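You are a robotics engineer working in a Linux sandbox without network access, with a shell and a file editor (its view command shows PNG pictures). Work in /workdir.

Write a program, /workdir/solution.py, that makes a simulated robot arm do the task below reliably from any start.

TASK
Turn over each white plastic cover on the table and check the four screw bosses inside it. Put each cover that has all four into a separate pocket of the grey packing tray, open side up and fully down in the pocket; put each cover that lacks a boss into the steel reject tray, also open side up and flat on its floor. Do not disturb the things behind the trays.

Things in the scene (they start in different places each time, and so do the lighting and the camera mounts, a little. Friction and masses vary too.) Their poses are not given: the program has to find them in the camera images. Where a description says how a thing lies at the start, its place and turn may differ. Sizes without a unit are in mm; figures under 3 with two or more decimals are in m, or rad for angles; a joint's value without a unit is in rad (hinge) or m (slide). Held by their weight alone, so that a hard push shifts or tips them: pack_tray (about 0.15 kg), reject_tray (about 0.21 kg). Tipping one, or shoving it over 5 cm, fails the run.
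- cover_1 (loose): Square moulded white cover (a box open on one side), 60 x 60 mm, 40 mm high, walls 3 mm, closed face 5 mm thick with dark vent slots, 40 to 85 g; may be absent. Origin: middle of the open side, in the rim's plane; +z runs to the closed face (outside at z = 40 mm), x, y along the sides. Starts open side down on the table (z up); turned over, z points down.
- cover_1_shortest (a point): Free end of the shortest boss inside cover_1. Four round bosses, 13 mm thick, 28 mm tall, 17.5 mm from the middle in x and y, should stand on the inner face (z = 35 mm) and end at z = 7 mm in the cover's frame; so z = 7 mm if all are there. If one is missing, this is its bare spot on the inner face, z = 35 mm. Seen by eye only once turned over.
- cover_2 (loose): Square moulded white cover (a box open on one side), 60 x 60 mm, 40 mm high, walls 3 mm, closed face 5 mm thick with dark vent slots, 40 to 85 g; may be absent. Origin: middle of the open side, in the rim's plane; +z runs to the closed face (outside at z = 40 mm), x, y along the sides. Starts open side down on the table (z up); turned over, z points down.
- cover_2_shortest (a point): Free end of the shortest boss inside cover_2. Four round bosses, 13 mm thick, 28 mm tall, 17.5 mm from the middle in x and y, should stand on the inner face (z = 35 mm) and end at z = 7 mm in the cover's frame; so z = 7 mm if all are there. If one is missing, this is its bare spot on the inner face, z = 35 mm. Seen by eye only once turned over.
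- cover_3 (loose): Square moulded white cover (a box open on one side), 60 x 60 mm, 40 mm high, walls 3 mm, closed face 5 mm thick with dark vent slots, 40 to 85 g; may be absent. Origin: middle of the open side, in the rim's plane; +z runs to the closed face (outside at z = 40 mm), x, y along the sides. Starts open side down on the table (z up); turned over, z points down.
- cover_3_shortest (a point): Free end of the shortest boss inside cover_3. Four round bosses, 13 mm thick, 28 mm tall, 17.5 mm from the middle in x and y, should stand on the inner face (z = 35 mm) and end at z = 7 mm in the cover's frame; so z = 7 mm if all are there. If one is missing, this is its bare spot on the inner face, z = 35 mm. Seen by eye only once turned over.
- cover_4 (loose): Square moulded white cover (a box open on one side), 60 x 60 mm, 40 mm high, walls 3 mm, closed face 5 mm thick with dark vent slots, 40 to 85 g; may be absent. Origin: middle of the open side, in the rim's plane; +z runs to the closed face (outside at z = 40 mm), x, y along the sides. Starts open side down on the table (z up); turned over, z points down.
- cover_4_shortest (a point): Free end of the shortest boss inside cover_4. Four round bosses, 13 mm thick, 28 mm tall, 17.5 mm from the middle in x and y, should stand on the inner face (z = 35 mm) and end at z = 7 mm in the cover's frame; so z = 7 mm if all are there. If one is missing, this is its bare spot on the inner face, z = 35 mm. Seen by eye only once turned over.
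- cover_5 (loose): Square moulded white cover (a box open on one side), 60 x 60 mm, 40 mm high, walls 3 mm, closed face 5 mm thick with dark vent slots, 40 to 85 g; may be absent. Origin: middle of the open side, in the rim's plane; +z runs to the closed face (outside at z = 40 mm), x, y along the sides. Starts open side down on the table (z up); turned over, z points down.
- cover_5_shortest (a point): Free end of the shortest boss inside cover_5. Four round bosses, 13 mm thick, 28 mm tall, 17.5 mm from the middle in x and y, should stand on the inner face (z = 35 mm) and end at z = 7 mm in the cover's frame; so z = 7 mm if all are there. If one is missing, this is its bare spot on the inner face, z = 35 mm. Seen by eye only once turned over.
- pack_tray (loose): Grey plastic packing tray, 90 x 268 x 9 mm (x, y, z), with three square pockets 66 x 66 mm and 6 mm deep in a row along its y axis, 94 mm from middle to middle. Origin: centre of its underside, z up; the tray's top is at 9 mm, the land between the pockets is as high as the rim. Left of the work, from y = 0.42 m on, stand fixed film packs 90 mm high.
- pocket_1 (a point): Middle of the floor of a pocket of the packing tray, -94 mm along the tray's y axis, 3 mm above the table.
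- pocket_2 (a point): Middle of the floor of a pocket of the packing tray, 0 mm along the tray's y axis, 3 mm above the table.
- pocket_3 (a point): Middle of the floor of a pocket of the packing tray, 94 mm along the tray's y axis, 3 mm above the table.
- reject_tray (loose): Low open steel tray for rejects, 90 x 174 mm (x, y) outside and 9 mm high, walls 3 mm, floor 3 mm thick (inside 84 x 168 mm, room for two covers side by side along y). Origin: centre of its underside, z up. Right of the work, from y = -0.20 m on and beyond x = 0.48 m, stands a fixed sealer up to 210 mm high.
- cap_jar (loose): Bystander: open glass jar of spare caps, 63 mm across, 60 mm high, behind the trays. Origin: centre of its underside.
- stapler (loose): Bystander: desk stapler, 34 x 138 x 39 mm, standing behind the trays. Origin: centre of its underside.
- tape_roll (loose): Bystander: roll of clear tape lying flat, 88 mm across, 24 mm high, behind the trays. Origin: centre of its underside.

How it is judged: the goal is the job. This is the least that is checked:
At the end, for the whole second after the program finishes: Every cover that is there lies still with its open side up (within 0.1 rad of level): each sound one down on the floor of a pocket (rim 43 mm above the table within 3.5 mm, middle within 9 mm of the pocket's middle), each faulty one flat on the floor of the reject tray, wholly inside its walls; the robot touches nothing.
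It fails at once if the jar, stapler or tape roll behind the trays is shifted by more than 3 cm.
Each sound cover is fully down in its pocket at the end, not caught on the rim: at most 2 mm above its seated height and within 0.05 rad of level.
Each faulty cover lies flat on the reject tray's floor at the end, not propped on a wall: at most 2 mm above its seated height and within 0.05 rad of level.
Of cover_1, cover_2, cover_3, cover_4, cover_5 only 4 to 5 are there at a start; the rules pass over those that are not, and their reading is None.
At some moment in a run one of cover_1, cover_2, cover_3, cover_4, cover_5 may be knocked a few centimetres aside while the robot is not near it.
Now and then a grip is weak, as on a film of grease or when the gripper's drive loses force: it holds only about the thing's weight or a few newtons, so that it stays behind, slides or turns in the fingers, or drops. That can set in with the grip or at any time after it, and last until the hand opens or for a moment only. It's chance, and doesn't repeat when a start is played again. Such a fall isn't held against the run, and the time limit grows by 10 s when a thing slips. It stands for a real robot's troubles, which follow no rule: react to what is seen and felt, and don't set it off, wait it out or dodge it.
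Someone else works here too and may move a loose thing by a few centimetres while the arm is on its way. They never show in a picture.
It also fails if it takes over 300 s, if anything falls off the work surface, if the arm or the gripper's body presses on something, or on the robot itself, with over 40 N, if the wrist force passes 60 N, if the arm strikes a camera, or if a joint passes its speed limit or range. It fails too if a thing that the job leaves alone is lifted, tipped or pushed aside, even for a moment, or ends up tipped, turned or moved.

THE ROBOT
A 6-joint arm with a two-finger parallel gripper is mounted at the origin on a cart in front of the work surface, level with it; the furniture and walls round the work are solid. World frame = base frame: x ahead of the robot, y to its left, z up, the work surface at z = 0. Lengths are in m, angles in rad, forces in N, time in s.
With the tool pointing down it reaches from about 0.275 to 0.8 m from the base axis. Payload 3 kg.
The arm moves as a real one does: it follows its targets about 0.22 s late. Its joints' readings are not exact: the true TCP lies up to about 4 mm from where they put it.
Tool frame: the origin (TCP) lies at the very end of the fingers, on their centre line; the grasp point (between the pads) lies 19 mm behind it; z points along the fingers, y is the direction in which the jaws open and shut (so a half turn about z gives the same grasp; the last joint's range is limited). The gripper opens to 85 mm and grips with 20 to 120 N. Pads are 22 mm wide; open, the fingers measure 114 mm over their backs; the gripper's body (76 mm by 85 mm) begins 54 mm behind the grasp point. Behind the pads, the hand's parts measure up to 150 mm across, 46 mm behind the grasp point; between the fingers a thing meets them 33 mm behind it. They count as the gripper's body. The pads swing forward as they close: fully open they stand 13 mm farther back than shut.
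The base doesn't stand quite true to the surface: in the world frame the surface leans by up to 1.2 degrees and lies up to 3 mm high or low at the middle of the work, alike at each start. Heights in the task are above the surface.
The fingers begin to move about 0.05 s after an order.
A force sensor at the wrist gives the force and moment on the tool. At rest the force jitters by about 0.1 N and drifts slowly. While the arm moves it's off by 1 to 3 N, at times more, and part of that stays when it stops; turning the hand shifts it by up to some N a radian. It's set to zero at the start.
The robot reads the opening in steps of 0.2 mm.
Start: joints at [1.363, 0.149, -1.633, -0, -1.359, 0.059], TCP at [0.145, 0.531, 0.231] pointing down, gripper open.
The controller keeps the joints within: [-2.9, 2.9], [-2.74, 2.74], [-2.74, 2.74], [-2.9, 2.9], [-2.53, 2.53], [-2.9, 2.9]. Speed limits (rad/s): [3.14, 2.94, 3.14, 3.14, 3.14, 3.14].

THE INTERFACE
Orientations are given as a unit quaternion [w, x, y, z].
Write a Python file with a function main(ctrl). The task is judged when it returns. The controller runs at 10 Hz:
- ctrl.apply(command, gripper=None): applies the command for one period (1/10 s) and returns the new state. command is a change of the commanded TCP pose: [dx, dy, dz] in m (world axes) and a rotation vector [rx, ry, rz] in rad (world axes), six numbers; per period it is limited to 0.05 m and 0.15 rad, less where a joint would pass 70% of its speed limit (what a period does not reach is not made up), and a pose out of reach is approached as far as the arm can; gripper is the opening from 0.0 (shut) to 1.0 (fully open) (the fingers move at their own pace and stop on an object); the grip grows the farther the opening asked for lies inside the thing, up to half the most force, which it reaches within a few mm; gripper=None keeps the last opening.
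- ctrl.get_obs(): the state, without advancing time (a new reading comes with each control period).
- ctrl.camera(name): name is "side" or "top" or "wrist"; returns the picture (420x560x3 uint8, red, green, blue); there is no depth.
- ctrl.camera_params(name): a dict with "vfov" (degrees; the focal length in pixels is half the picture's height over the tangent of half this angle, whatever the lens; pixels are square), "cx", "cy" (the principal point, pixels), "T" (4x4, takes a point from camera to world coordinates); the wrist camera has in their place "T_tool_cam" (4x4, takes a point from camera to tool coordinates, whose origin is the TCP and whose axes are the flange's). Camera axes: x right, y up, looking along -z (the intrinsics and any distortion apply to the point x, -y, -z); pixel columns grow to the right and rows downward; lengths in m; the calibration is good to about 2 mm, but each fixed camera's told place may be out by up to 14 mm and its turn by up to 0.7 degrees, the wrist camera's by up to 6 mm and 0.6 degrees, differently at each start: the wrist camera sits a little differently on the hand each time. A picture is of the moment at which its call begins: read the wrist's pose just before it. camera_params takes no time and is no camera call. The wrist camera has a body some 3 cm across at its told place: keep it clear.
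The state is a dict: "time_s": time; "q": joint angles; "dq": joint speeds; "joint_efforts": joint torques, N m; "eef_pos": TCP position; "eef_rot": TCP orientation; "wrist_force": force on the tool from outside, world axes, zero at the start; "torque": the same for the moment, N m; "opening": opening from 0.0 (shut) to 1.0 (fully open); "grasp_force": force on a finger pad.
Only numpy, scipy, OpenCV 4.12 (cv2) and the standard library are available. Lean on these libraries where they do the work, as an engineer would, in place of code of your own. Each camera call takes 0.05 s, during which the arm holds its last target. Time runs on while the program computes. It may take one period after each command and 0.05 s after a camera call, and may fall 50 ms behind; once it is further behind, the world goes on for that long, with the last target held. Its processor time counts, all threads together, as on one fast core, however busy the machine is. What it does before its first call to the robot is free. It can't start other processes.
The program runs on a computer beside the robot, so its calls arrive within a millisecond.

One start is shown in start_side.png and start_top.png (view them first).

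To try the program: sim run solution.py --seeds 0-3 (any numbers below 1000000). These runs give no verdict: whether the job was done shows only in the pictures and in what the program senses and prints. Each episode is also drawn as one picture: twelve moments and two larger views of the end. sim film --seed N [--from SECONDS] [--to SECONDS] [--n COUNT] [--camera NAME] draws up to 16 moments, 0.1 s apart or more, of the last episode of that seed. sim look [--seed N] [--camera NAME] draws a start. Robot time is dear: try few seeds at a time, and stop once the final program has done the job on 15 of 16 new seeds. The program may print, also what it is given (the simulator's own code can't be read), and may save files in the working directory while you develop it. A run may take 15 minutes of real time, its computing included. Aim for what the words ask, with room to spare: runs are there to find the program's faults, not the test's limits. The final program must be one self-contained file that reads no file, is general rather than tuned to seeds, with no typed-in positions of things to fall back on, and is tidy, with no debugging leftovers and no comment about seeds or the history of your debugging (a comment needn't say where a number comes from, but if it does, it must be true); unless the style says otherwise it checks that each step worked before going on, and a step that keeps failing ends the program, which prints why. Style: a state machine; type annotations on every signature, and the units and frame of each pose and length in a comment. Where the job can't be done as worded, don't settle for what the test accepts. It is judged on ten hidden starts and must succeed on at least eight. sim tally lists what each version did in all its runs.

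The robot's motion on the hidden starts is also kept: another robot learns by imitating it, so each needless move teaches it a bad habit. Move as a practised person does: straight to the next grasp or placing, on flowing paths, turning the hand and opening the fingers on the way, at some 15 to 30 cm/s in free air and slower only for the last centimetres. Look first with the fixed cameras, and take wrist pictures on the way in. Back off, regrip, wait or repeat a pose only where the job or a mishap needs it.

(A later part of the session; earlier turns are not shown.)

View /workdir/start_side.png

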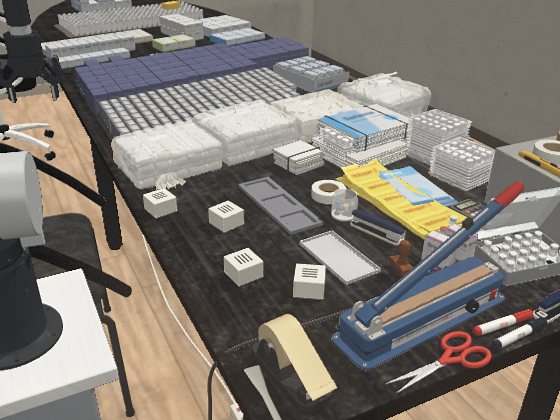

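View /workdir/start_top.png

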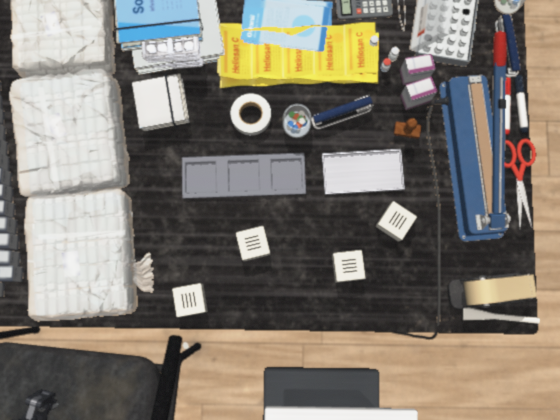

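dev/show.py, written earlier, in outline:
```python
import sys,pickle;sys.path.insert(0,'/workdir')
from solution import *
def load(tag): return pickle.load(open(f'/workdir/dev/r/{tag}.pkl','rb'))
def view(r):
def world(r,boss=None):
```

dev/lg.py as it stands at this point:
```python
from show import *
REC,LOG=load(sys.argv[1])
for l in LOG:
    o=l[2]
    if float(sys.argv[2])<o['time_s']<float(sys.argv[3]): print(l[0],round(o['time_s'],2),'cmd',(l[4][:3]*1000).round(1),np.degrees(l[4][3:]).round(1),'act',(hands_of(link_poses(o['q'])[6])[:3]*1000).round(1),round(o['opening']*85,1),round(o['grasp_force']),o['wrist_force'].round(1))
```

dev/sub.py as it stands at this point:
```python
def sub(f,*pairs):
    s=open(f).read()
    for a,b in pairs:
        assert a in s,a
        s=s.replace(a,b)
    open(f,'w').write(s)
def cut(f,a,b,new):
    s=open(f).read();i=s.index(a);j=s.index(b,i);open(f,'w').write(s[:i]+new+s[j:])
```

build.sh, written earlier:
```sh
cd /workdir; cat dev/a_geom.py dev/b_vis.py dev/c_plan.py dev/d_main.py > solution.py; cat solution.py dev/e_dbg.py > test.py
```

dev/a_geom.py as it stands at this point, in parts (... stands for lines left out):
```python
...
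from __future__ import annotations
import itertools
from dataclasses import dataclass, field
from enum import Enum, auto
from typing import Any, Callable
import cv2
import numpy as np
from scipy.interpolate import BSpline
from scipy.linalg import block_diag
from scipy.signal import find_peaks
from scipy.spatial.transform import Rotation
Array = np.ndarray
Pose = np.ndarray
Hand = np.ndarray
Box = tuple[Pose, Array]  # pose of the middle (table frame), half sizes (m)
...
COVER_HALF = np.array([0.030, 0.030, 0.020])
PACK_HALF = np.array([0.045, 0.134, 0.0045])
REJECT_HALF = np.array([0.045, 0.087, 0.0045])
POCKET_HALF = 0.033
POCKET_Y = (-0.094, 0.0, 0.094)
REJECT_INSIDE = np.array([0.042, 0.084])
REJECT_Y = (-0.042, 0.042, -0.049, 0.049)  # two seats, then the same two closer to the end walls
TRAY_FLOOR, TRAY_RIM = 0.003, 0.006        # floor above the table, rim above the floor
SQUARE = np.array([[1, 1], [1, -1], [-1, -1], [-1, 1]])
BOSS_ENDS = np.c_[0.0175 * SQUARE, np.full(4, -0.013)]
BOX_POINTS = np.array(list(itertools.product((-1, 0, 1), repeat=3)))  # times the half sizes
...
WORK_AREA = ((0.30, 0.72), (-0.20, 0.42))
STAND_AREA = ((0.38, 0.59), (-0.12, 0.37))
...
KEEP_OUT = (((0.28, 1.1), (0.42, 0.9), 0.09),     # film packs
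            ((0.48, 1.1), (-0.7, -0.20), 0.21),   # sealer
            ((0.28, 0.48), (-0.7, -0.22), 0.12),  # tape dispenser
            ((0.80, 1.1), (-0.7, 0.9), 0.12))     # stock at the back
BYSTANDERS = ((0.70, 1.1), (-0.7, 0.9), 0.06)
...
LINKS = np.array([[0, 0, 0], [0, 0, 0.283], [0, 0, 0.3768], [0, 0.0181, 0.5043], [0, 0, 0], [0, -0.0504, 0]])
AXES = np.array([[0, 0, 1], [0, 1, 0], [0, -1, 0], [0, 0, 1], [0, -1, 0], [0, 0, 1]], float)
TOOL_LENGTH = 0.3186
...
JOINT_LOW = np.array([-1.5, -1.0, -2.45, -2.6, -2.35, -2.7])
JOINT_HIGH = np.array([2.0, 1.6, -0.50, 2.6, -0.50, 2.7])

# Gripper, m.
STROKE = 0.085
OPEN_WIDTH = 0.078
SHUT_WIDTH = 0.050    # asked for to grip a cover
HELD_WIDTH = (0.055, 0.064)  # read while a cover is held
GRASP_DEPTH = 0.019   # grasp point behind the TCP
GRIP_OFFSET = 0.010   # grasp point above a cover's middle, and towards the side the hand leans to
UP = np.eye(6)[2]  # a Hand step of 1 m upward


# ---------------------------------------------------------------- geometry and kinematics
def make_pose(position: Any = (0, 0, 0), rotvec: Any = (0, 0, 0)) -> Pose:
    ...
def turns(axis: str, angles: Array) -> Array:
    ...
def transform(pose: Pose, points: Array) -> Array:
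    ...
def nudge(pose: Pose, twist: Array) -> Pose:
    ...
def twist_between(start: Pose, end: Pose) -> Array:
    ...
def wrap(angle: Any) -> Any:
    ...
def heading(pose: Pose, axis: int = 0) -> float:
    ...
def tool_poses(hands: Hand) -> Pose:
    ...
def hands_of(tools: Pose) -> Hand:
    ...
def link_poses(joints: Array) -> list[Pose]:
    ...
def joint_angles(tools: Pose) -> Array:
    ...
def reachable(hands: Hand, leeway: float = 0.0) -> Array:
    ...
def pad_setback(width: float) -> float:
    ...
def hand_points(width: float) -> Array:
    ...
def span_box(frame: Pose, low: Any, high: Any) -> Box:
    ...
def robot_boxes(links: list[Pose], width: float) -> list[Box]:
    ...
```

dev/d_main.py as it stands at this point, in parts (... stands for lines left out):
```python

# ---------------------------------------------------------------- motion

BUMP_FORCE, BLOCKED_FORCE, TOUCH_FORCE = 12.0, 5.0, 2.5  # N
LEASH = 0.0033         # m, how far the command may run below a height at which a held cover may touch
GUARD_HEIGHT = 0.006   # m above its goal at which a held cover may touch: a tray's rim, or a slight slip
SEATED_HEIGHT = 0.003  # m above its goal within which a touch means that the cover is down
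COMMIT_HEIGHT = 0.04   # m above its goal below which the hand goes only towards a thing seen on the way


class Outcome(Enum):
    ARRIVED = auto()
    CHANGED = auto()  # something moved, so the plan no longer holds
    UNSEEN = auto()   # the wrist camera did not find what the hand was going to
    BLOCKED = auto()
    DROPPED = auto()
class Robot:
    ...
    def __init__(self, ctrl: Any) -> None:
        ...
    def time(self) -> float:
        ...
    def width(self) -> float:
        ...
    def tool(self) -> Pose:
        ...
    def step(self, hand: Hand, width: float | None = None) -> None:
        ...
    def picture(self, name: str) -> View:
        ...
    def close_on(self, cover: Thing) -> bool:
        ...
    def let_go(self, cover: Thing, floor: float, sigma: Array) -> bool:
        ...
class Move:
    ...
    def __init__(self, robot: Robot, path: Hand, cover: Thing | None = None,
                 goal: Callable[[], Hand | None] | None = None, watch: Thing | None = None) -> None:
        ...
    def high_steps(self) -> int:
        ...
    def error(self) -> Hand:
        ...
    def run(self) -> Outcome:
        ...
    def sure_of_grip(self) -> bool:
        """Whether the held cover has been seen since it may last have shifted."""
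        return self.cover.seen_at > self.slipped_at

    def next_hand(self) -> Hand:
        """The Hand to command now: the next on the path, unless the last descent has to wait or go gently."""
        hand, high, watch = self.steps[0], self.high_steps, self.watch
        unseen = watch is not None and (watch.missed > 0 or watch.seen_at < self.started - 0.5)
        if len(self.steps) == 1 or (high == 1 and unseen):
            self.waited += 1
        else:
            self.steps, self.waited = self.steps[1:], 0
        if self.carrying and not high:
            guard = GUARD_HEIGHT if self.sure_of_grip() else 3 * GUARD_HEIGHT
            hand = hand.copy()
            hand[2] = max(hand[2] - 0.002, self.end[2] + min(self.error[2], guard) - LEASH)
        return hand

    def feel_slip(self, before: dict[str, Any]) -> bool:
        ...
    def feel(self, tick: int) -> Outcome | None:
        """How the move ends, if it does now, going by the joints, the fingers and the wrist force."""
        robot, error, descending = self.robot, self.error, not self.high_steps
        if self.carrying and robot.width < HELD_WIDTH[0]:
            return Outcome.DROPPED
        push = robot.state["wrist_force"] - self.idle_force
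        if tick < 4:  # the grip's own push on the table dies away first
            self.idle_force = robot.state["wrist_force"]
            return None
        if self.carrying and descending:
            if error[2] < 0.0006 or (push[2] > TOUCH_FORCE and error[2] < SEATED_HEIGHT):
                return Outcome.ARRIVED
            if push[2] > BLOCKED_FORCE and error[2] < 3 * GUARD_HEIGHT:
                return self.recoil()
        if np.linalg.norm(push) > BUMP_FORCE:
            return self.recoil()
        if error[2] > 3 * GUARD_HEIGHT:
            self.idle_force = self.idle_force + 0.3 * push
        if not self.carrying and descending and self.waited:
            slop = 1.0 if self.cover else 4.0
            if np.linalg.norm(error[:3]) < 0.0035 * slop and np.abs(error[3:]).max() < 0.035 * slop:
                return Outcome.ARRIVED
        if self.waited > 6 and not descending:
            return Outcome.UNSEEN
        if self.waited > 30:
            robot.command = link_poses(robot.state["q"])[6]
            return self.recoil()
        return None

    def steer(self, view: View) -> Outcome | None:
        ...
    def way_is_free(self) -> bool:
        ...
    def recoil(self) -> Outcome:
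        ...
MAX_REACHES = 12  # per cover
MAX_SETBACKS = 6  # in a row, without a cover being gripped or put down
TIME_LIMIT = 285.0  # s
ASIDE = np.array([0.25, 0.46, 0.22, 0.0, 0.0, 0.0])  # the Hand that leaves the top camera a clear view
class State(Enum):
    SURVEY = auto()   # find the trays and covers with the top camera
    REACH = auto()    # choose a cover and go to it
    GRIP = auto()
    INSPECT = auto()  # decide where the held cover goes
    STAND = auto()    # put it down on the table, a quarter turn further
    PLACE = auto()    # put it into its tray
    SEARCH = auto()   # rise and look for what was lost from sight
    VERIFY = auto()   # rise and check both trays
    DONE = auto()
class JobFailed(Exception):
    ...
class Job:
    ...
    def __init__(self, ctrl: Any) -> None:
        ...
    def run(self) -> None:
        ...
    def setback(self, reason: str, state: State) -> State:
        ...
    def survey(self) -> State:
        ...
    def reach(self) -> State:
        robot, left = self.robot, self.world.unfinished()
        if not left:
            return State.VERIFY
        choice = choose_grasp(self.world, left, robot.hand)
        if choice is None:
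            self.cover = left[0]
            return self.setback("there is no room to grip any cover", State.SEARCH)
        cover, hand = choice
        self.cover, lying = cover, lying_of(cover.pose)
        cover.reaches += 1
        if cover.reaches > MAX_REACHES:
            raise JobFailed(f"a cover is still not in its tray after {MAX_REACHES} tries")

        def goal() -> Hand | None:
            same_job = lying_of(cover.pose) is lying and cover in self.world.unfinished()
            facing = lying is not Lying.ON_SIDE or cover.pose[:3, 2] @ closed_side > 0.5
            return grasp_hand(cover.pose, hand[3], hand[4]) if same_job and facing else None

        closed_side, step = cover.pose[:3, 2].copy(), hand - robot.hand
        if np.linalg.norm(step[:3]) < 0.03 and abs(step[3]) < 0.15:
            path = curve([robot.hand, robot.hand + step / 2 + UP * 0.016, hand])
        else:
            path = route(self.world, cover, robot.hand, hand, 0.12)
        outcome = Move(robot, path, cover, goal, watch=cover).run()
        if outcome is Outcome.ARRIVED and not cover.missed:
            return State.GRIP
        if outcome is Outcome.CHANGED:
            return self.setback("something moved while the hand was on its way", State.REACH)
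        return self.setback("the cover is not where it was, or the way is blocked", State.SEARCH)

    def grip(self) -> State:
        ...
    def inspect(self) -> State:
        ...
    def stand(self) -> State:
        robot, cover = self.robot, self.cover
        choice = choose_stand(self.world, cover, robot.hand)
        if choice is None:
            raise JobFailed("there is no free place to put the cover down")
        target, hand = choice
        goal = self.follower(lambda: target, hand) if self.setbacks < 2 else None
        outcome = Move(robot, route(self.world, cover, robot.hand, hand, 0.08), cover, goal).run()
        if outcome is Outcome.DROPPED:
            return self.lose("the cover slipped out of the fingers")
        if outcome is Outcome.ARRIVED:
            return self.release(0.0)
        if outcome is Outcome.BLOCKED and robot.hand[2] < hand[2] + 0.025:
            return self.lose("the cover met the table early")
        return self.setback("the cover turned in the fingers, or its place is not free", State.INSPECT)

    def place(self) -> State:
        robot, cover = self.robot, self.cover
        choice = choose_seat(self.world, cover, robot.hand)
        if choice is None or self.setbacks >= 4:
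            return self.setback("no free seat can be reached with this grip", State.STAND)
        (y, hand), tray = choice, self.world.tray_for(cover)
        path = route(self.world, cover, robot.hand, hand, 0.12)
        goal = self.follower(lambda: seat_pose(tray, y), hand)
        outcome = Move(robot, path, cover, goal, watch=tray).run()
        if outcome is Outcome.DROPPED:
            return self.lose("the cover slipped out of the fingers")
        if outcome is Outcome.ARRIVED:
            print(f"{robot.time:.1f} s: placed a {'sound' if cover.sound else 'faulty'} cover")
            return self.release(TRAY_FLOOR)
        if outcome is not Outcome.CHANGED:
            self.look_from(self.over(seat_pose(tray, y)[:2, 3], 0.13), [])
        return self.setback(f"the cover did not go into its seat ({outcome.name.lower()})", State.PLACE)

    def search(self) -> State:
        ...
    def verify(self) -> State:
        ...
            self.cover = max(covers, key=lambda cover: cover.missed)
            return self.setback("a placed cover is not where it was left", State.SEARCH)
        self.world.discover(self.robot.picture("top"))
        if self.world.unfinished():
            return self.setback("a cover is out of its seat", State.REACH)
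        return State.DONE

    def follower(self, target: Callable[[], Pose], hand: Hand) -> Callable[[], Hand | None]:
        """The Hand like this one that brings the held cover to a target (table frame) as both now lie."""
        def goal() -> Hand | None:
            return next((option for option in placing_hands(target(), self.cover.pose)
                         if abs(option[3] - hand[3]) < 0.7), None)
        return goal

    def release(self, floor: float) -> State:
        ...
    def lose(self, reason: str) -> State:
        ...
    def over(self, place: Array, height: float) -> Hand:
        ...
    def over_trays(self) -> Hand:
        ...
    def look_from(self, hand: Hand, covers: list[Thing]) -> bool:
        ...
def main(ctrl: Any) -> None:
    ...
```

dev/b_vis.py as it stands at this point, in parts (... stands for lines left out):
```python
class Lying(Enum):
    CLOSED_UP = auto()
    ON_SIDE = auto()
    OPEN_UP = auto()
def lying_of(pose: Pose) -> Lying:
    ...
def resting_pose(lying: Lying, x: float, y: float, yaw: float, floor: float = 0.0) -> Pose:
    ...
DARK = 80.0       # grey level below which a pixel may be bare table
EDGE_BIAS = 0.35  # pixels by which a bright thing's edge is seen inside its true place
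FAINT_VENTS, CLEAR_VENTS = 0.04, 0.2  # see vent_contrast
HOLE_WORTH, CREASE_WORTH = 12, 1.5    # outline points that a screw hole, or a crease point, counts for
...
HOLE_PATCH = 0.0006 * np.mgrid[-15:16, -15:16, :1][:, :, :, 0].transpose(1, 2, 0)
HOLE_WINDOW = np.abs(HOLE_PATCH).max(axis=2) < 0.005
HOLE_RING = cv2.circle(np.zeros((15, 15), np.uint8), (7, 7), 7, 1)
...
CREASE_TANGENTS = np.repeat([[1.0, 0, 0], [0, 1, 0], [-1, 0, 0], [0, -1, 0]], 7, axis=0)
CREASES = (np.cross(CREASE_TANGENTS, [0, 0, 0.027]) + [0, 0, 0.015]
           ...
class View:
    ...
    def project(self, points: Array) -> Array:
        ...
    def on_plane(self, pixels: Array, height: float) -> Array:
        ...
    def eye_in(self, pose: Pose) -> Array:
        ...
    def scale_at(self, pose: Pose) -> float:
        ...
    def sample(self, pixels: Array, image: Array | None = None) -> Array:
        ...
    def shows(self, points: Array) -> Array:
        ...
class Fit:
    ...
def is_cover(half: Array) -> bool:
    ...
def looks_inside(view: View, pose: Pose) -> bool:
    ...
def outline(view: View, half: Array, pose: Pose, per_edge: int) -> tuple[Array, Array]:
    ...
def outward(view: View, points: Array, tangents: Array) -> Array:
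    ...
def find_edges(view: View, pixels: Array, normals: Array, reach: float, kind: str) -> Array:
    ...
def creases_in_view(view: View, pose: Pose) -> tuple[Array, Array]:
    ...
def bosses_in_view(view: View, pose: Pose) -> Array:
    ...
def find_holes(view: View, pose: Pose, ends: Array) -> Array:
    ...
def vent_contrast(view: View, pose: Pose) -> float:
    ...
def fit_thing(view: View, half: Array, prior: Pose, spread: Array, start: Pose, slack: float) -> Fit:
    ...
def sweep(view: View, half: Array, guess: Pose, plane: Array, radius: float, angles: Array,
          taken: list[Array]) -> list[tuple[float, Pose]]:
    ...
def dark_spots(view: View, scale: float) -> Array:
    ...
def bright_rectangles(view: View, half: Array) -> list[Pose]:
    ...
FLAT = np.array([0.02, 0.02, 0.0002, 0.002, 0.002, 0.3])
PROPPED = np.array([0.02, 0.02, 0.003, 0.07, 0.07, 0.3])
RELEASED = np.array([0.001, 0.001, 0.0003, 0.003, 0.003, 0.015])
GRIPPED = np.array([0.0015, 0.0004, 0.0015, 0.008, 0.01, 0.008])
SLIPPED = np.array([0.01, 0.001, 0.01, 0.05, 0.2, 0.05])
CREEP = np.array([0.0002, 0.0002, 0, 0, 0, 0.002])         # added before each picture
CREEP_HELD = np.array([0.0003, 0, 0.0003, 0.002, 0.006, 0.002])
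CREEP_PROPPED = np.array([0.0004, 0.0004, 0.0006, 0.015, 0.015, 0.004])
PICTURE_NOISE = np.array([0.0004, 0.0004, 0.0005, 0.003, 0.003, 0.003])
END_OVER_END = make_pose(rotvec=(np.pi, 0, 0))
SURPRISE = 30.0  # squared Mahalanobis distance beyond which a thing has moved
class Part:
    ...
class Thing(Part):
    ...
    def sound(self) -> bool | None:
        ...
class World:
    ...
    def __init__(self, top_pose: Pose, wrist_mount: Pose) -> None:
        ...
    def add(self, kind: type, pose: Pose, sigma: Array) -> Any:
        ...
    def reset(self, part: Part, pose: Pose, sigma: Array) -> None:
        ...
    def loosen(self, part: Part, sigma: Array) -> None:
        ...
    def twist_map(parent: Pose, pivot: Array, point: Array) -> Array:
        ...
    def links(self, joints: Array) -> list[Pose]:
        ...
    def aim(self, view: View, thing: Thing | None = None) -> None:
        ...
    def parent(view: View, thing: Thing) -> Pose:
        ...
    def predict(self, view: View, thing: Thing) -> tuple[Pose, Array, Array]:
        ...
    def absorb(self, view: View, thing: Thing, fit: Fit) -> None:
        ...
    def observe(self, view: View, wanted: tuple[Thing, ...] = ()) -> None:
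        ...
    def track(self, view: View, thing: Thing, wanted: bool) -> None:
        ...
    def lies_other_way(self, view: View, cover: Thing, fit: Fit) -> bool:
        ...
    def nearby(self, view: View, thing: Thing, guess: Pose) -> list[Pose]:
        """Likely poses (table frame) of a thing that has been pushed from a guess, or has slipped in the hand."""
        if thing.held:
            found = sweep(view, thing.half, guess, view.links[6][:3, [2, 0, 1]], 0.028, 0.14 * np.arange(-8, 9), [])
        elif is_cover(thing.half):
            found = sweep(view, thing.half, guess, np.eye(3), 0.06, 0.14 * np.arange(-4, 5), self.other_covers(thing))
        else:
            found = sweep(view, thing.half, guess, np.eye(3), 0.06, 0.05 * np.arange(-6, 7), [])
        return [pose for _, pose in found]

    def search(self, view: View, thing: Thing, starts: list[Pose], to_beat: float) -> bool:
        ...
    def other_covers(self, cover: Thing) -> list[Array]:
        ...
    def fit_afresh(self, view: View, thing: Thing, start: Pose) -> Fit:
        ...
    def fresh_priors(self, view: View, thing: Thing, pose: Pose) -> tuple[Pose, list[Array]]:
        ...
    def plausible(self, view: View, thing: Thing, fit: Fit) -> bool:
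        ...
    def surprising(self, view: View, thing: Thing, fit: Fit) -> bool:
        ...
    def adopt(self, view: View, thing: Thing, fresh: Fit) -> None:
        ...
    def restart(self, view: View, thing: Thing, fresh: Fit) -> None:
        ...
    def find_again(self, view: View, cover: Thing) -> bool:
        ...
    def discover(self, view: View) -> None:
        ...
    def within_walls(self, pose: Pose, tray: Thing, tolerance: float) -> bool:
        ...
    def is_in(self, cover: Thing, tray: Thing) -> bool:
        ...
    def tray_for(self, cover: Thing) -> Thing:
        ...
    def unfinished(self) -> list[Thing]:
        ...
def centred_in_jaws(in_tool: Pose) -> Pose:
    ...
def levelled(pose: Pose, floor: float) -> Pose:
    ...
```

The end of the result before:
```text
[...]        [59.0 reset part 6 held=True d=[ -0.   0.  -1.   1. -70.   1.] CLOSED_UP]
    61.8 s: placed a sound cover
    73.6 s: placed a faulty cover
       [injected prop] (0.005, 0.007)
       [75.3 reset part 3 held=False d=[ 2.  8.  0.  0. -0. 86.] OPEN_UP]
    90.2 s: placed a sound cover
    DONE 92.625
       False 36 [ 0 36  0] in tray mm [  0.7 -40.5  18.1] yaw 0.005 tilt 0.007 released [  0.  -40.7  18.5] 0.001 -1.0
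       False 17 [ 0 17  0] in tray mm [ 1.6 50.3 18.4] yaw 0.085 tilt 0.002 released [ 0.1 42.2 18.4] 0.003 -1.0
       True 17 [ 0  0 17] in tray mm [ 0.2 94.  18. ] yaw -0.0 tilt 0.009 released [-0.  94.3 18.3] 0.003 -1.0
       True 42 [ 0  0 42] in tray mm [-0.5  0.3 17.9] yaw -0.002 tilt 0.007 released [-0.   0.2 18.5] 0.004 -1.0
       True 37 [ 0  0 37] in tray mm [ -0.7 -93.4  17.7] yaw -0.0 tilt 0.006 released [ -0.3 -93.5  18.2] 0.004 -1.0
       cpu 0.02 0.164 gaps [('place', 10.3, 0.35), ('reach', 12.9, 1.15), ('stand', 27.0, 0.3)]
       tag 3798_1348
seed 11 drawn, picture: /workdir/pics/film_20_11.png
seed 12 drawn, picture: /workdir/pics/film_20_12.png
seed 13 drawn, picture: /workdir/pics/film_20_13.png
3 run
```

```bash
cd /workdir/dev; export OPENBLAS_NUM_THREADS=1; python3 - <<'E'
from show import *
import glob
for f in sorted(glob.glob('r/3*.pkl')):
    try: REC,LOG=pickle.load(open(f,'rb'))
    except Exception: continue
    print(f,[(l[0],round(l[2]['time_s'],1),round(np.linalg.norm(l[2]['wrist_force']))) for l in LOG if np.linalg.norm(l[2]['wrist_force'])>24])
E
sed -i 's/REC\[:450\]/REC[:330]/' e_dbg.py; sim film --seed 11 --from 38 --to 46 --n 12 --camera wrist
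```

```text
r/3549_1488.pkl [('grip', 33.5, 30), ('stand', 33.5, 36)]
r/3562_1462.pkl []
r/3566_1395.pkl [('stand', 24.4, 38), ('stand', 24.5, 41), ('stand', 24.6, 47), ('stand', 24.7, 50), ('search', 24.8, 45)]
r/3589_1459.pkl [('grip', 35.9, 25), ('stand', 36.0, 27)]
r/3604_1295.pkl []
r/3687_1392.pkl [('grip', 13.6, 25)]
r/3694_1377.pkl [('grip', 31.1, 25)]
r/3747_1548.pkl [('grip', 41.2, 26), ('grip', 54.8, 26)]
r/3754_1501.pkl [('stand', 42.0, 27), ('stand', 42.1, 42), ('stand', 42.2, 38), ('stand', 46.5, 32), ('stand', 46.6, 57), ('stand', 46.7, 49)]
r/3793_1471.pkl [('stand', 29.4, 25)]
r/3798_1348.pkl [('stand', 27.3, 48), ('stand', 27.4, 25), ('stand', 27.6, 31)]
r/3830_1392.pkl [('grip', 49.3, 25)]
picture: /workdir/dev/pics/part_0_11.png
```

```bash
cd /workdir/dev; export OPENBLAS_NUM_THREADS=1; python3 lg.py 3566_1395 23.7 25; python3 lg.py 3798_1348 26.5 28; python3 lg.py 3549_1488 33 33.9
```

View /workdir/dev/pics/part_0_11.png

```text
stand 23.81 cmd [421.7 209.8  77.8] [-82.4 -20.5  -0.6] act [417.4 204.5  73.2] 58.9 64 [-0.2  0.  -0.6]
stand 23.91 cmd [421.3 210.   77.4] [-84.4 -28.   -0.6] act [417.2 204.6  73.2] 58.9 64 [0.3 0.3 0.4]
stand 24.26 cmd [420.9 210.3  76.6] [-86.4 -35.6  -0.6] act [418.  206.   72.8] 66.5 0 [ 0.3 -0.6 -0.1]
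stand 24.36 cmd [420.5 210.5  72.5] [-88.3 -42.7  -0.6] act [419.4 206.6  75.5] 52.2 17 [-4.8 -1.3 37.5]
stand 24.46 cmd [420.2 210.7  64.2] [-89.6 -47.3  -0.7] act [421.3 207.   75.3] 55.9 20 [ 4.  -0.1 40.4]
stand 24.56 cmd [420.2 210.7  64.2] [-89.6 -47.3  -0.7] act [420.6 205.8  72.2] 70.2 22 [-1.5 -3.2 46.5]
stand 24.66 cmd [420.2 210.7  64.2] [-89.6 -47.3  -0.7] act [418.7 205.3  69.5] 78.0 24 [-6.2 -2.7 49.2]
search 24.76 cmd [420.2 210.7  64.2] [-89.6 -47.3  -0.7] act [418.4 205.2  69.6] 78.0 22 [-5.7 -2.5 44.2]
search 24.91 cmd [420.2 210.9  73.2] [-89.6 -47.2  -0.7] act [418.3 205.7  70.4] 78.0 12 [-2.8 -1.4 23.5]
stand 26.57 cmd [494.   35.1  78. ] [-117.5  -19.2   -0.4] act [485.4  29.7  75.4] 58.9 64 [ 1.   0.9 -0.6]
stand 26.73 cmd [497.   38.9  77.7] [-118.2  -27.1   -0.5] act [489.9  33.6  75.5] 58.9 64 [ 0.8 -1.  -0.6]
stand 27.02 cmd [499.9  42.7  77. ] [-118.9  -34.9   -0.5] act [495.   39.6  73.6] 66.5 0 [ 0.2 -0.  -0. ]
stand 27.18 cmd [502.6  46.2  72.9] [-119.5  -42.3   -0.5] act [497.1  40.7  75.2] 55.2 63 [-4.4  0.6 18. ]
stand 27.27 cmd [504.5  48.6  64.5] [-120.   -47.2   -0.5] act [497.8  41.5  74.7] 55.2 74 [-6.2  8.2 46.5]
stand 27.38 cmd [498.2  40.4  78.1] [-119.8  -38.7   -1. ] act [497.9  41.7  74.9] 55.2 68 [-7.3  1.8 23.6]
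stand 27.48 cmd [498.2  40.4  78.1] [-119.8  -38.7   -1. ] act [497.7  41.6  75.3] 55.2 63 [ 1.2 -1.7  8.8]
stand 27.62 cmd [498.4  44.8  76.6] [-117.2  -38.9   -1. ] act [497.2  41.1  78.7] 50.1 14 [ 4.9 -4.8 29.8]
stand 27.73 cmd [498.9  53.5  77.2] [-111.9  -39.4   -1. ] act [496.8  43.1  79. ] 55.9 11 [ 1.8 -3.  23.1]
stand 27.82 cmd [498.9  53.5  77.2] [-111.9  -39.4   -1. ] act [496.   46.8  77.1] 70.0 4 [ 1.1 -1.1  8.9]
stand 27.93 cmd [498.9  53.5  77.2] [-111.9  -39.4   -1. ] act [495.6  49.4  75.1] 78.0 2 [0.3 0.8 4.5]
reach 33.1 cmd [477.7 117.3  51.7] [ 9.3 -0. ] act [478.5 115.7  59.3] 78.0 0 [ 0.   0.9 -0. ]
reach 33.25 cmd [477.8 117.5  49.9] [9.3 0. ] act [477.9 117.2  53.7] 78.0 0 [ 0.2  0.4 -0.5]
grip 33.35 cmd [477.8 117.5  49.9] [9.3 0. ] act [477.7 117.8  52.3] 72.3 0 [-0.3  0.8  0.1]
grip 33.45 cmd [477.8 117.5  49.9] [9.3 0. ] act [477.8 118.2  52.1] 58.7 59 [-12.6  -2.5  27.3]
stand 33.55 cmd [477.8 117.5  49.9] [9.3 0. ] act [478.1 118.3  52.1] 58.7 70 [-2.4 -1.1 35.8]
stand 33.7 cmd [479.2 117.6  56.3] [10.5 -0. ] act [478.1 118.4  52.1] 58.7 68 [ 1.7  0.3 18. ]
stand 33.8 cmd [483.7 117.9  65.9] [14.2 -0. ] act [476.2 117.7  53. ] 58.7 66 [-1.   0.8 -1.6]
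```

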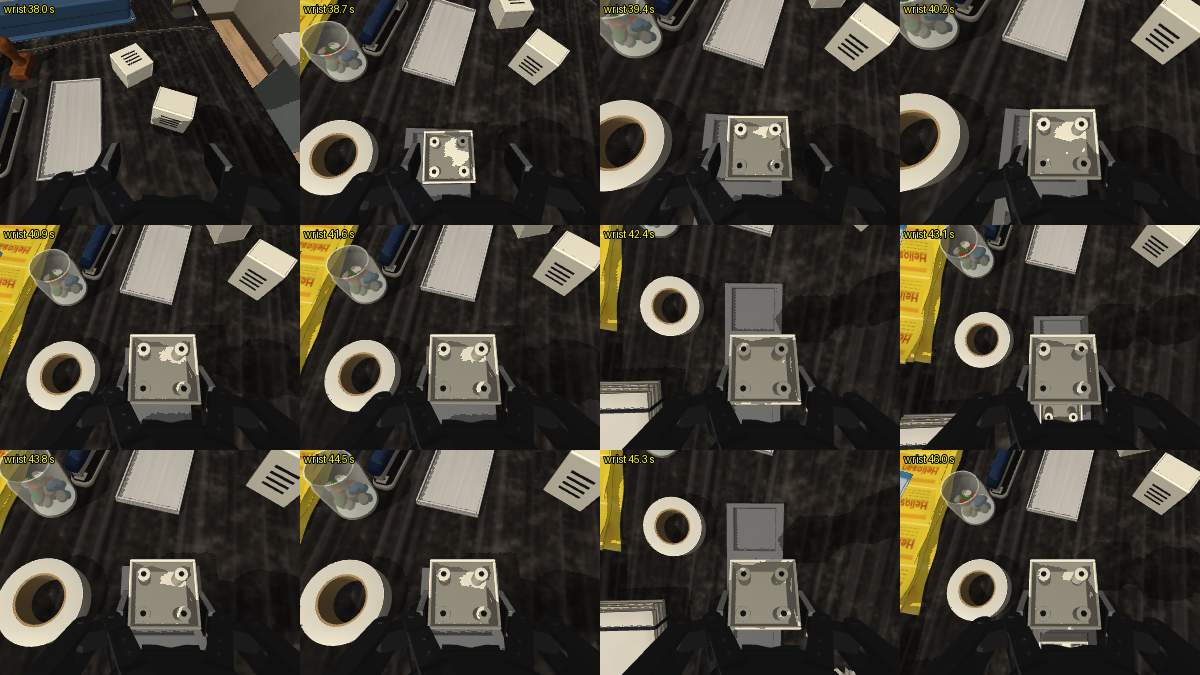

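```bash
cd /workdir; python3 - <<'E'
import sys;sys.path.insert(0,'dev')
from sub import *
sub('dev/a_geom.py',("HELD_WIDTH = (0.055, 0.064)","HELD_WIDTH = (0.057, 0.064)"))
sub('dev/d_main.py',("""            return Outcome.DROPPED
        push""","""            robot.step(hands_of(robot.tool) + UP * 0.02, OPEN_WIDTH)
            return Outcome.DROPPED
        push"""),
("watch.seen_at < self.started - 0.5)","watch.seen_at < self.started - (3.0 if self.carrying else 0.5))"))
E
sh dev/build.sh; sim run test.py --seeds 11 | cut -c1-150| head -50
```

```text
seed 11: stopped at 27.87 s: the force at the wrist passed 60 N (27.87 s, 0.09 s of it while the program computed)
  peaks (forces smoothed over 0.04 s; joint_speed as a share of its limit): {'wrist_N': 60.37, 'joint_speed': 0.48}; upsets: ['cover_4 knocked at 25.6
  printed:
       [injected drop]
       [12.0 reset part 2 held=True d=[  576.   280.    24.  2470. -1270.   758.] OPEN_UP]
    12.2 s: the cover slipped out of the fingers
       [12.5 reset part 2 held=False d=[-37.  34.   3.  -0.  -0. 346.] OPEN_UP]
    17.4 s: placed a sound cover
       [injected drop]
    22.6 s: the cover turned in the fingers, or its place is not free
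       [24.7 reset part 2 held=False d=[-3. -4. -0. -3. -0. 28.] OPEN_UP]
    27.2 s: the cover turned in the fingers, or its place is not free
       True 18 [ 0  0 18] in tray mm [ 2.  -0.5 20.3] yaw 0.003 tilt 0.022 released [ 0.2  0.3 18.8] 0.001 7.0
       None 0 [0 0 0] in tray mm [-218.6 -121.    15.5] yaw 0.381 tilt 0.003 released
       None 0 [0 0 0] in tray mm [-663.2  -51.3   -8.3] yaw 0.088 tilt 0.573 released
       None 0 [0 0 0] in tray mm [-105.1 -101.6   15.4] yaw 0.486 tilt 0.003 released
       cpu 0.024 0.16 gaps [('place', 11.8, 0.3), ('stand', 22.3, 0.3)]
       tag 3528_1443
seed 11 drawn, picture: /workdir/pics/film_21_11.png
1 run
```

```bash
cd /workdir/dev; export OPENBLAS_NUM_THREADS=1; python3 lg.py 3528_1443 21.8 23.3; echo; python3 lg.py 3528_1443 26 28; python3 show.py 3528_1443 21.7 22.4 22.9 23.5 24.6 25.8 26.5 27.1 27.8
```

View /workdir/dev/m.png

```text
stand 21.84 cmd [536.  110.2  78.4] [-74.3 -35.2  -0.5] act [523.9  97.6  74.7] 58.9 64 [-1.3 -0.9  0.6]
stand 21.99 cmd [543.5 117.2  77.6] [-74.6 -43.   -0.5] act [534.  106.   74.4] 58.9 64 [-1.1  1.2 -0.7]
stand 22.29 cmd [550.5 123.8  73.6] [-74.9 -50.2  -0.5] act [546.1 118.2  70.3] 66.5 0 [-0.3  0.8 -2.1]
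stand 22.44 cmd [555.  128.1  65.2] [-75.1 -55.   -0.5] act [551.2 121.9  71.5] 57.7 63 [-7.2 -0.9 26.2]
stand 22.54 cmd [557.1 130.   56.2] [-75.1 -57.1  -0.5] act [553.  122.3  71.3] 57.7 65 [-13.8  -2.9  51.8]
stand 22.64 cmd [551.5 121.2  74.6] [-75.4 -52.6  -0.8] act [553.6 122.7  71.7] 57.7 63 [-4.8  0.4 17.7]
stand 22.74 cmd [551.5 121.2  74.6] [-75.4 -52.6  -0.8] act [553.3 125.3  72.2] 57.7 64 [-0.4  0.  -1.1]
stand 22.84 cmd [551.5 121.1  84.4] [-75.4 -52.1  -0.8] act [551.6 124.7  76.3] 57.7 64 [ 0.5 -0.1 -2. ]
stand 22.99 cmd [551.5 120.6 104. ] [-74.9 -49.9  -0.8] act [551.1 123.5  93.8] 57.7 64 [ 0.1  1.4 -0.1]
stand 23.09 cmd [551.5 119.3 130.4] [-73.8 -45.2  -0.8] act [550.9 122.8 108.4] 57.7 64 [ 0.5  0.5 -1.2]
stand 23.19 cmd [551.5 116.9 150.9] [-71.7 -38.5  -0.8] act [550.7 121.5 126.5] 57.7 64 [-0.6  0.1 -1.5]

stand 26.04 cmd [550.2  17.6 139.2] [ 14.5 -51.7  -0.5] act [550.4  21.2 148.1] 57.7 64 [-0.7  0.1 -1.5]
stand 26.14 cmd [550.2  17.6 134.2] [ 14.5 -52.9  -0.5] act [550.6  20.  144.5] 57.7 64 [-0.4 -0.  -0.3]
stand 26.29 cmd [550.3  17.5 127.8] [ 14.6 -54.1  -0.5] act [550.2  20.2 137.1] 57.7 64 [-0.8 -1.  -1.1]
stand 26.39 cmd [550.3  17.4 119.1] [ 14.7 -55.1  -0.5] act [550.1  20.1 131.5] 57.7 64 [-0.7 -1.3 -0.7]
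stand 26.54 cmd [550.3  17.4 107. ] [ 14.7 -56.1  -0.5] act [549.9  20.5 118.9] 57.7 64 [-0.4 -0.5 -0.2]
stand 26.64 cmd [550.4  17.3  90.6] [ 14.7 -56.7  -0.5] act [550.1  20.5 108.9] 57.7 64 [-0.9 -0.5  1.4]
stand 26.79 cmd [550.4  17.3  71.4] [ 14.8 -57.1  -0.5] act [550.2  20.5  88.2] 57.7 64 [ 0.4  0.1 -1.2]
stand 26.89 cmd [550.4  17.3  56.8] [ 14.8 -57.2  -0.5] act [550.1  19.9  75.7] 57.7 64 [-1.5  0.1 -0.4]
stand 27.04 cmd [550.4  17.3  56.3] [ 14.8 -57.2  -0.5] act [554.1  20.7  71.5] 57.7 68 [-1.8 -3.4 54.2]
stand 27.14 cmd [550.3  17.3  56.3] [ 14.8 -57.2  -0.5] act [555.2  21.   71.4] 57.7 68 [-1.9 -1.9 51.3]
stand 27.24 cmd [555.5  19.4  74.3] [ 15.  -58.4  -0.5] act [555.1  20.7  71.9] 57.7 65 [-4.4 -1.1 17.3]
stand 27.34 cmd [555.5  19.4  74.3] [ 15.  -58.4  -0.5] act [554.4  19.1  72.6] 57.7 64 [-0.8 -0.1 -0.5]
stand 27.49 cmd [553.8  18.7  70.3] [ 14.9 -58.   -0.5] act [554.1  18.5  73. ] 57.7 64 [-0.2 -0.1 -0.9]
stand 27.59 cmd [552.1  18.   63.8] [ 14.8 -57.6  -0.5] act [553.3  18.8  72.4] 57.7 65 [-0.4 -0.3  7.7]
stand 27.74 cmd [550.4  17.3  56.3] [ 14.8 -57.2  -0.5] act [554.8  20.   71.7] 57.7 68 [  1.7 -13.6  52.9]
stand 27.84 cmd [550.3  17.3  56.3] [ 14.8 -57.2  -0.5] act [556.   20.4  71.5] 57.7 69 [  1.4 -13.   59.3]
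```

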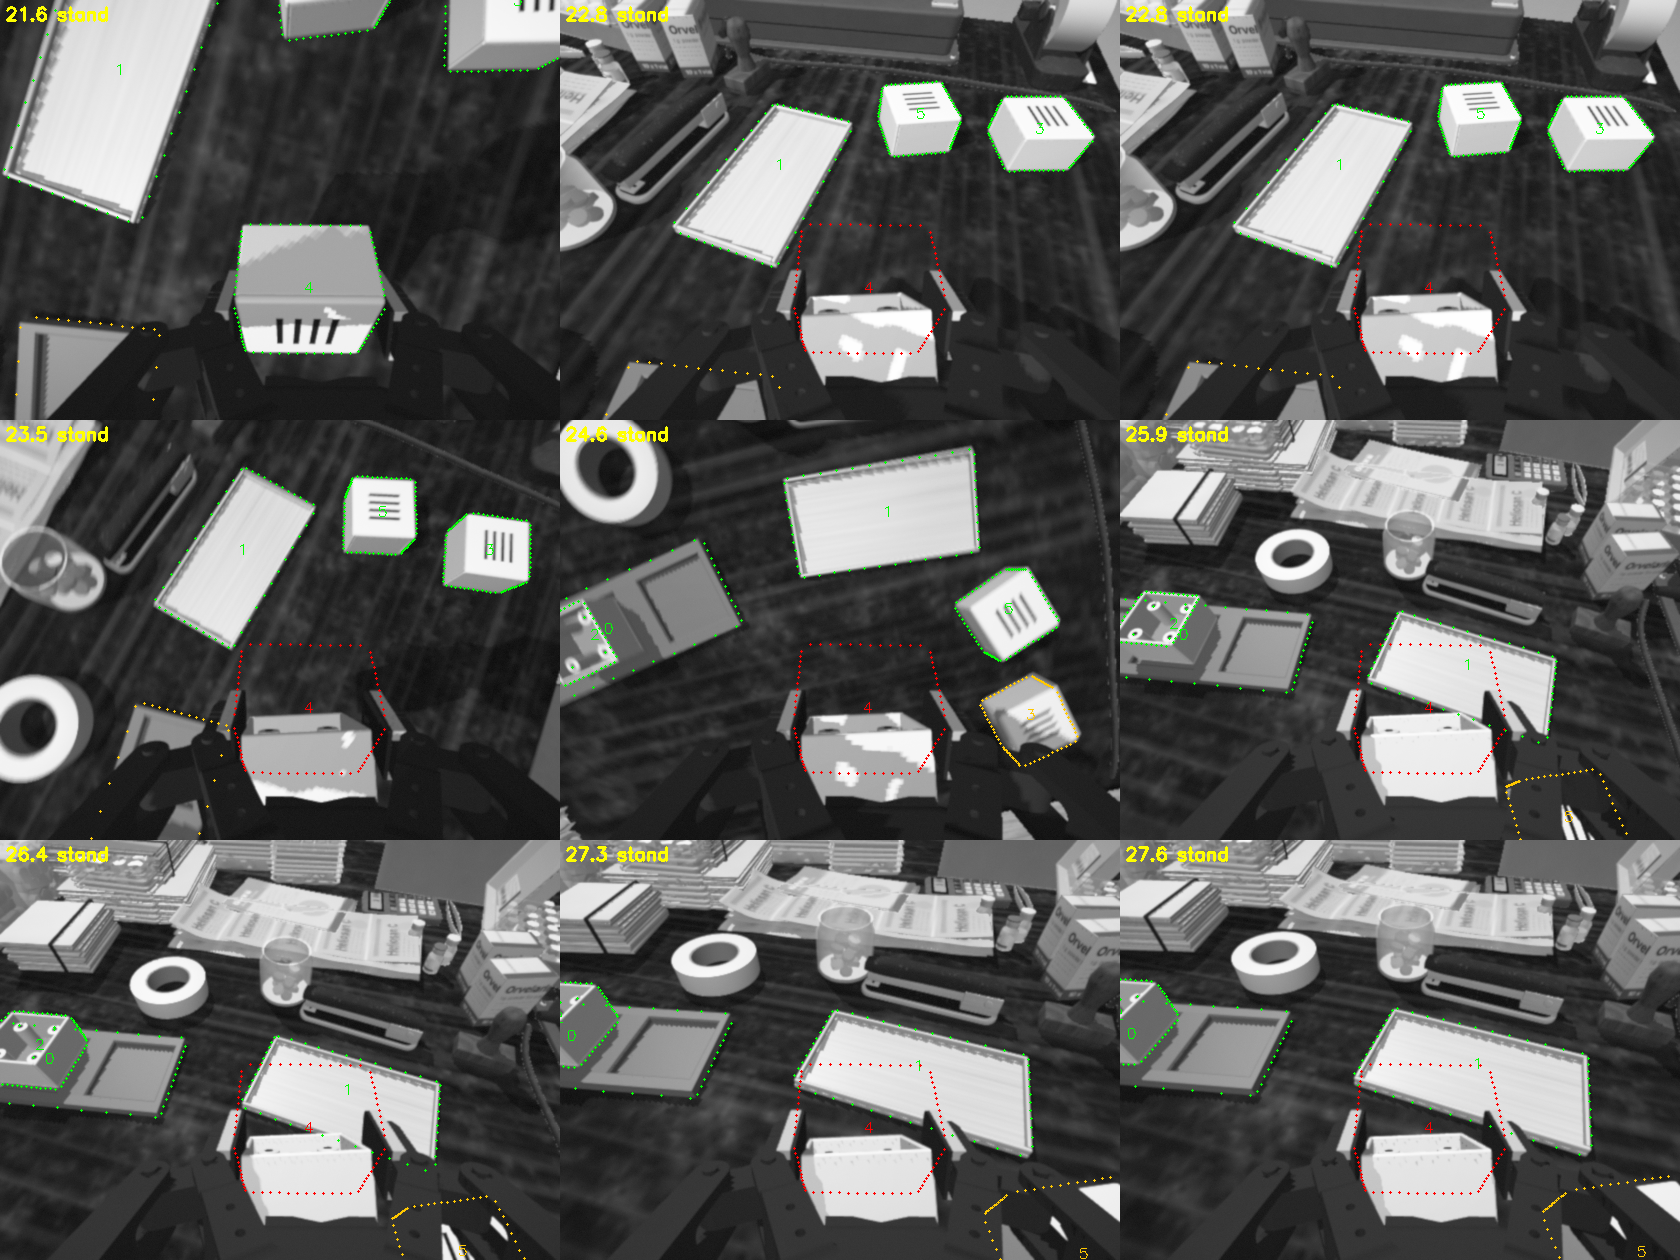

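```bash
cd /workdir; python3 - <<'E'
import sys;sys.path.insert(0,'dev')
from sub import *
f='dev/d_main.py'
sub(f,("SEATED_HEIGHT = ","BLIND_HEIGHT = 0.055   # m, the same for a cover that may hang anyhow in the fingers\nSEATED_HEIGHT = "),
("        return self.cover.seen_at > self.slipped_at\n",'''        return self.cover.seen_at > self.slipped_at and not self.cover.missed

    @property
    def guard(self) -> float:
        """Height (m) above the goal below which something may be touched."""
        return BLIND_HEIGHT if self.carrying and not self.sure_of_grip() else GUARD_HEIGHT
'''),
("""        if self.carrying and not high:
            guard = GUARD_HEIGHT if self.sure_of_grip() else 3 * GUARD_HEIGHT
            hand = hand.copy()
            hand[2] = max(hand[2] - 0.002, self.end[2] + min(self.error[2], guard) - LEASH)
""","""        if self.carrying:
            hand = hand.copy()
            hand[2] = max(hand[2] - (0 if high else 0.002), self.end[2] + min(self.error[2], self.guard) - LEASH)
"""),
("if push[2] > BLOCKED_FORCE and error[2] < 3 * GUARD_HEIGHT:","if push[2] > BLOCKED_FORCE and near:"),
("        if error[2] > 3 * GUARD_HEIGHT:\n","        if not (near and descending):\n"),
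("        if self.carrying and descending:\n","        near = error[2] < self.guard + 0.012\n        if self.carrying and descending:\n"),
("if self.waited > 30:","if self.waited > 20 + self.guard / LEASH * 5:"),
("""        if outcome is Outcome.ARRIVED:
            return self.release(0.0)
        if outcome is Outcome.BLOCKED and robot.hand[2] < hand[2] + 0.025:
            return self.lose("the cover met the table early")
""","""        if outcome is Outcome.ARRIVED and not cover.missed:
            return self.release(0.0)
        if outcome is not Outcome.CHANGED and robot.hand[2] < hand[2] + BLIND_HEIGHT:
            return self.lose("the cover did not come down as expected")
"""),
("""        choice = choose_seat(self.world, cover, robot.hand)
        if choice is None or self.setbacks >= 4:
            return self.setback("no free seat can be reached with this grip", State.STAND)
""","""        choice = choose_seat(self.world, cover, robot.hand)
        if choice is None or cover.missed or self.setbacks >= 3:
            return self.setback("the cover can't be seated from this grip", State.STAND)
"""),
("""        goal = self.follower(lambda: seat_pose(tray, y), hand)
""","""        goal = self.follower(lambda: seat_pose(tray, y) if cover.missed < 2 else None, hand)
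"""),
("target: Callable[[], Pose], hand","target: Callable[[], Pose | None], hand"),
("""            return next((option for option in placing_hands(target(), self.cover.pose)
                         if abs(option[3] - hand[3]) < 0.7), None)
""","""            pose = target()
            options = () if pose is None else placing_hands(pose, self.cover.pose)
            return next((option for option in options if abs(option[3] - hand[3]) < 0.7), None)
"""))
sub('dev/b_vis.py',("0.028, 0.14 * np.arange(-8, 9)","0.044, 0.14 * np.arange(-9, 10)"))
E
sh dev/build.sh; sim run test.py --seeds 11 | cut -c1-150| head -60
```

```text
seed 11: ran (75.8 s, 1.55 s of it while the program computed)
  peaks (forces smoothed over 0.04 s; joint_speed as a share of its limit): {'wrist_N': 21.21, 'joint_speed': 0.48}; upsets: ['cover_4 knocked at 31.1
  printed:
       [injected drop]
       [12.1 reset part 2 held=True d=[  579.   281.    25.  2390. -1230.   880.] OPEN_UP]
    12.3 s: the cover slipped out of the fingers
       [13.1 reset part 2 held=False d=[ -56.   41.    3.   -0.    0. 2010.] OPEN_UP]
    18.0 s: placed a sound cover
       [21.7 reset part 4 held=True d=[ 2.  0.  1.  3. 76.  3.] OPEN_UP]
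       [injected drop]
       [23.1 reset part 4 held=True d=[  558.   115.    32.  1905. -1469.   940.] ON_SIDE]
    23.3 s: the cover slipped out of the fingers
       [24.4 reset part 4 held=False d=[  -20.    45.   -10.   308. -2096.  2106.] OPEN_UP]
    28.8 s: placed a sound cover
       [injected prop] (-0.016, 0)
       [30.5 reset part 4 held=False d=[-14.  -2.   0.   0.  -0.  17.] OPEN_UP]
    41.5 s: placed a sound cover
    47.7 s: placed a faulty cover
       [59.0 reset part 2 held=False d=[ 1.  4. -0. -0. -2. 21.] OPEN_UP]
    62.2 s: placed a sound cover
       [injected prop] (0.005, 0.007)
       [63.7 reset part 5 held=False d=[ 3.  4.  0.  0.  0. -6.] OPEN_UP]
    66.0 s: a cover is out of its seat
    71.1 s: placed a sound cover
    DONE 73.6417
       True 20 [ 0  0 20] in tray mm [ 2.7 -0.3 20.8] yaw 0.001 tilt 0.014 released [ 0.2  0.3 18.8] 0.001 0.0
       False 14 [ 0 14  0] in tray mm [  0.3 -43.   18.6] yaw 0.008 tilt 0.002 released [  0.1 -41.7  18.4] 0.002 -1.0
       True 23 [ 0  3 20] in tray mm [ -0.5 -92.9  19.5] yaw 0.005 tilt 0.005 released [  0.1 -93.3  18.5] 0.002 -1.0
       True 33 [ 0  0 33] in tray mm [ 0.3 94.4 18.7] yaw 0.006 tilt 0.006 released [ 0.5 94.4 18.8] 0.001 -0.0
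       cpu 0.023 0.212 gaps [('place', 11.8, 0.3), ('reach', 13.6, 0.46), ('stand', 22.9, 0.35), ('reach', 24.9, 0.51)]
       tag 3528_1443
seed 11 drawn, picture: /workdir/pics/film_22_11.png
1 run
```

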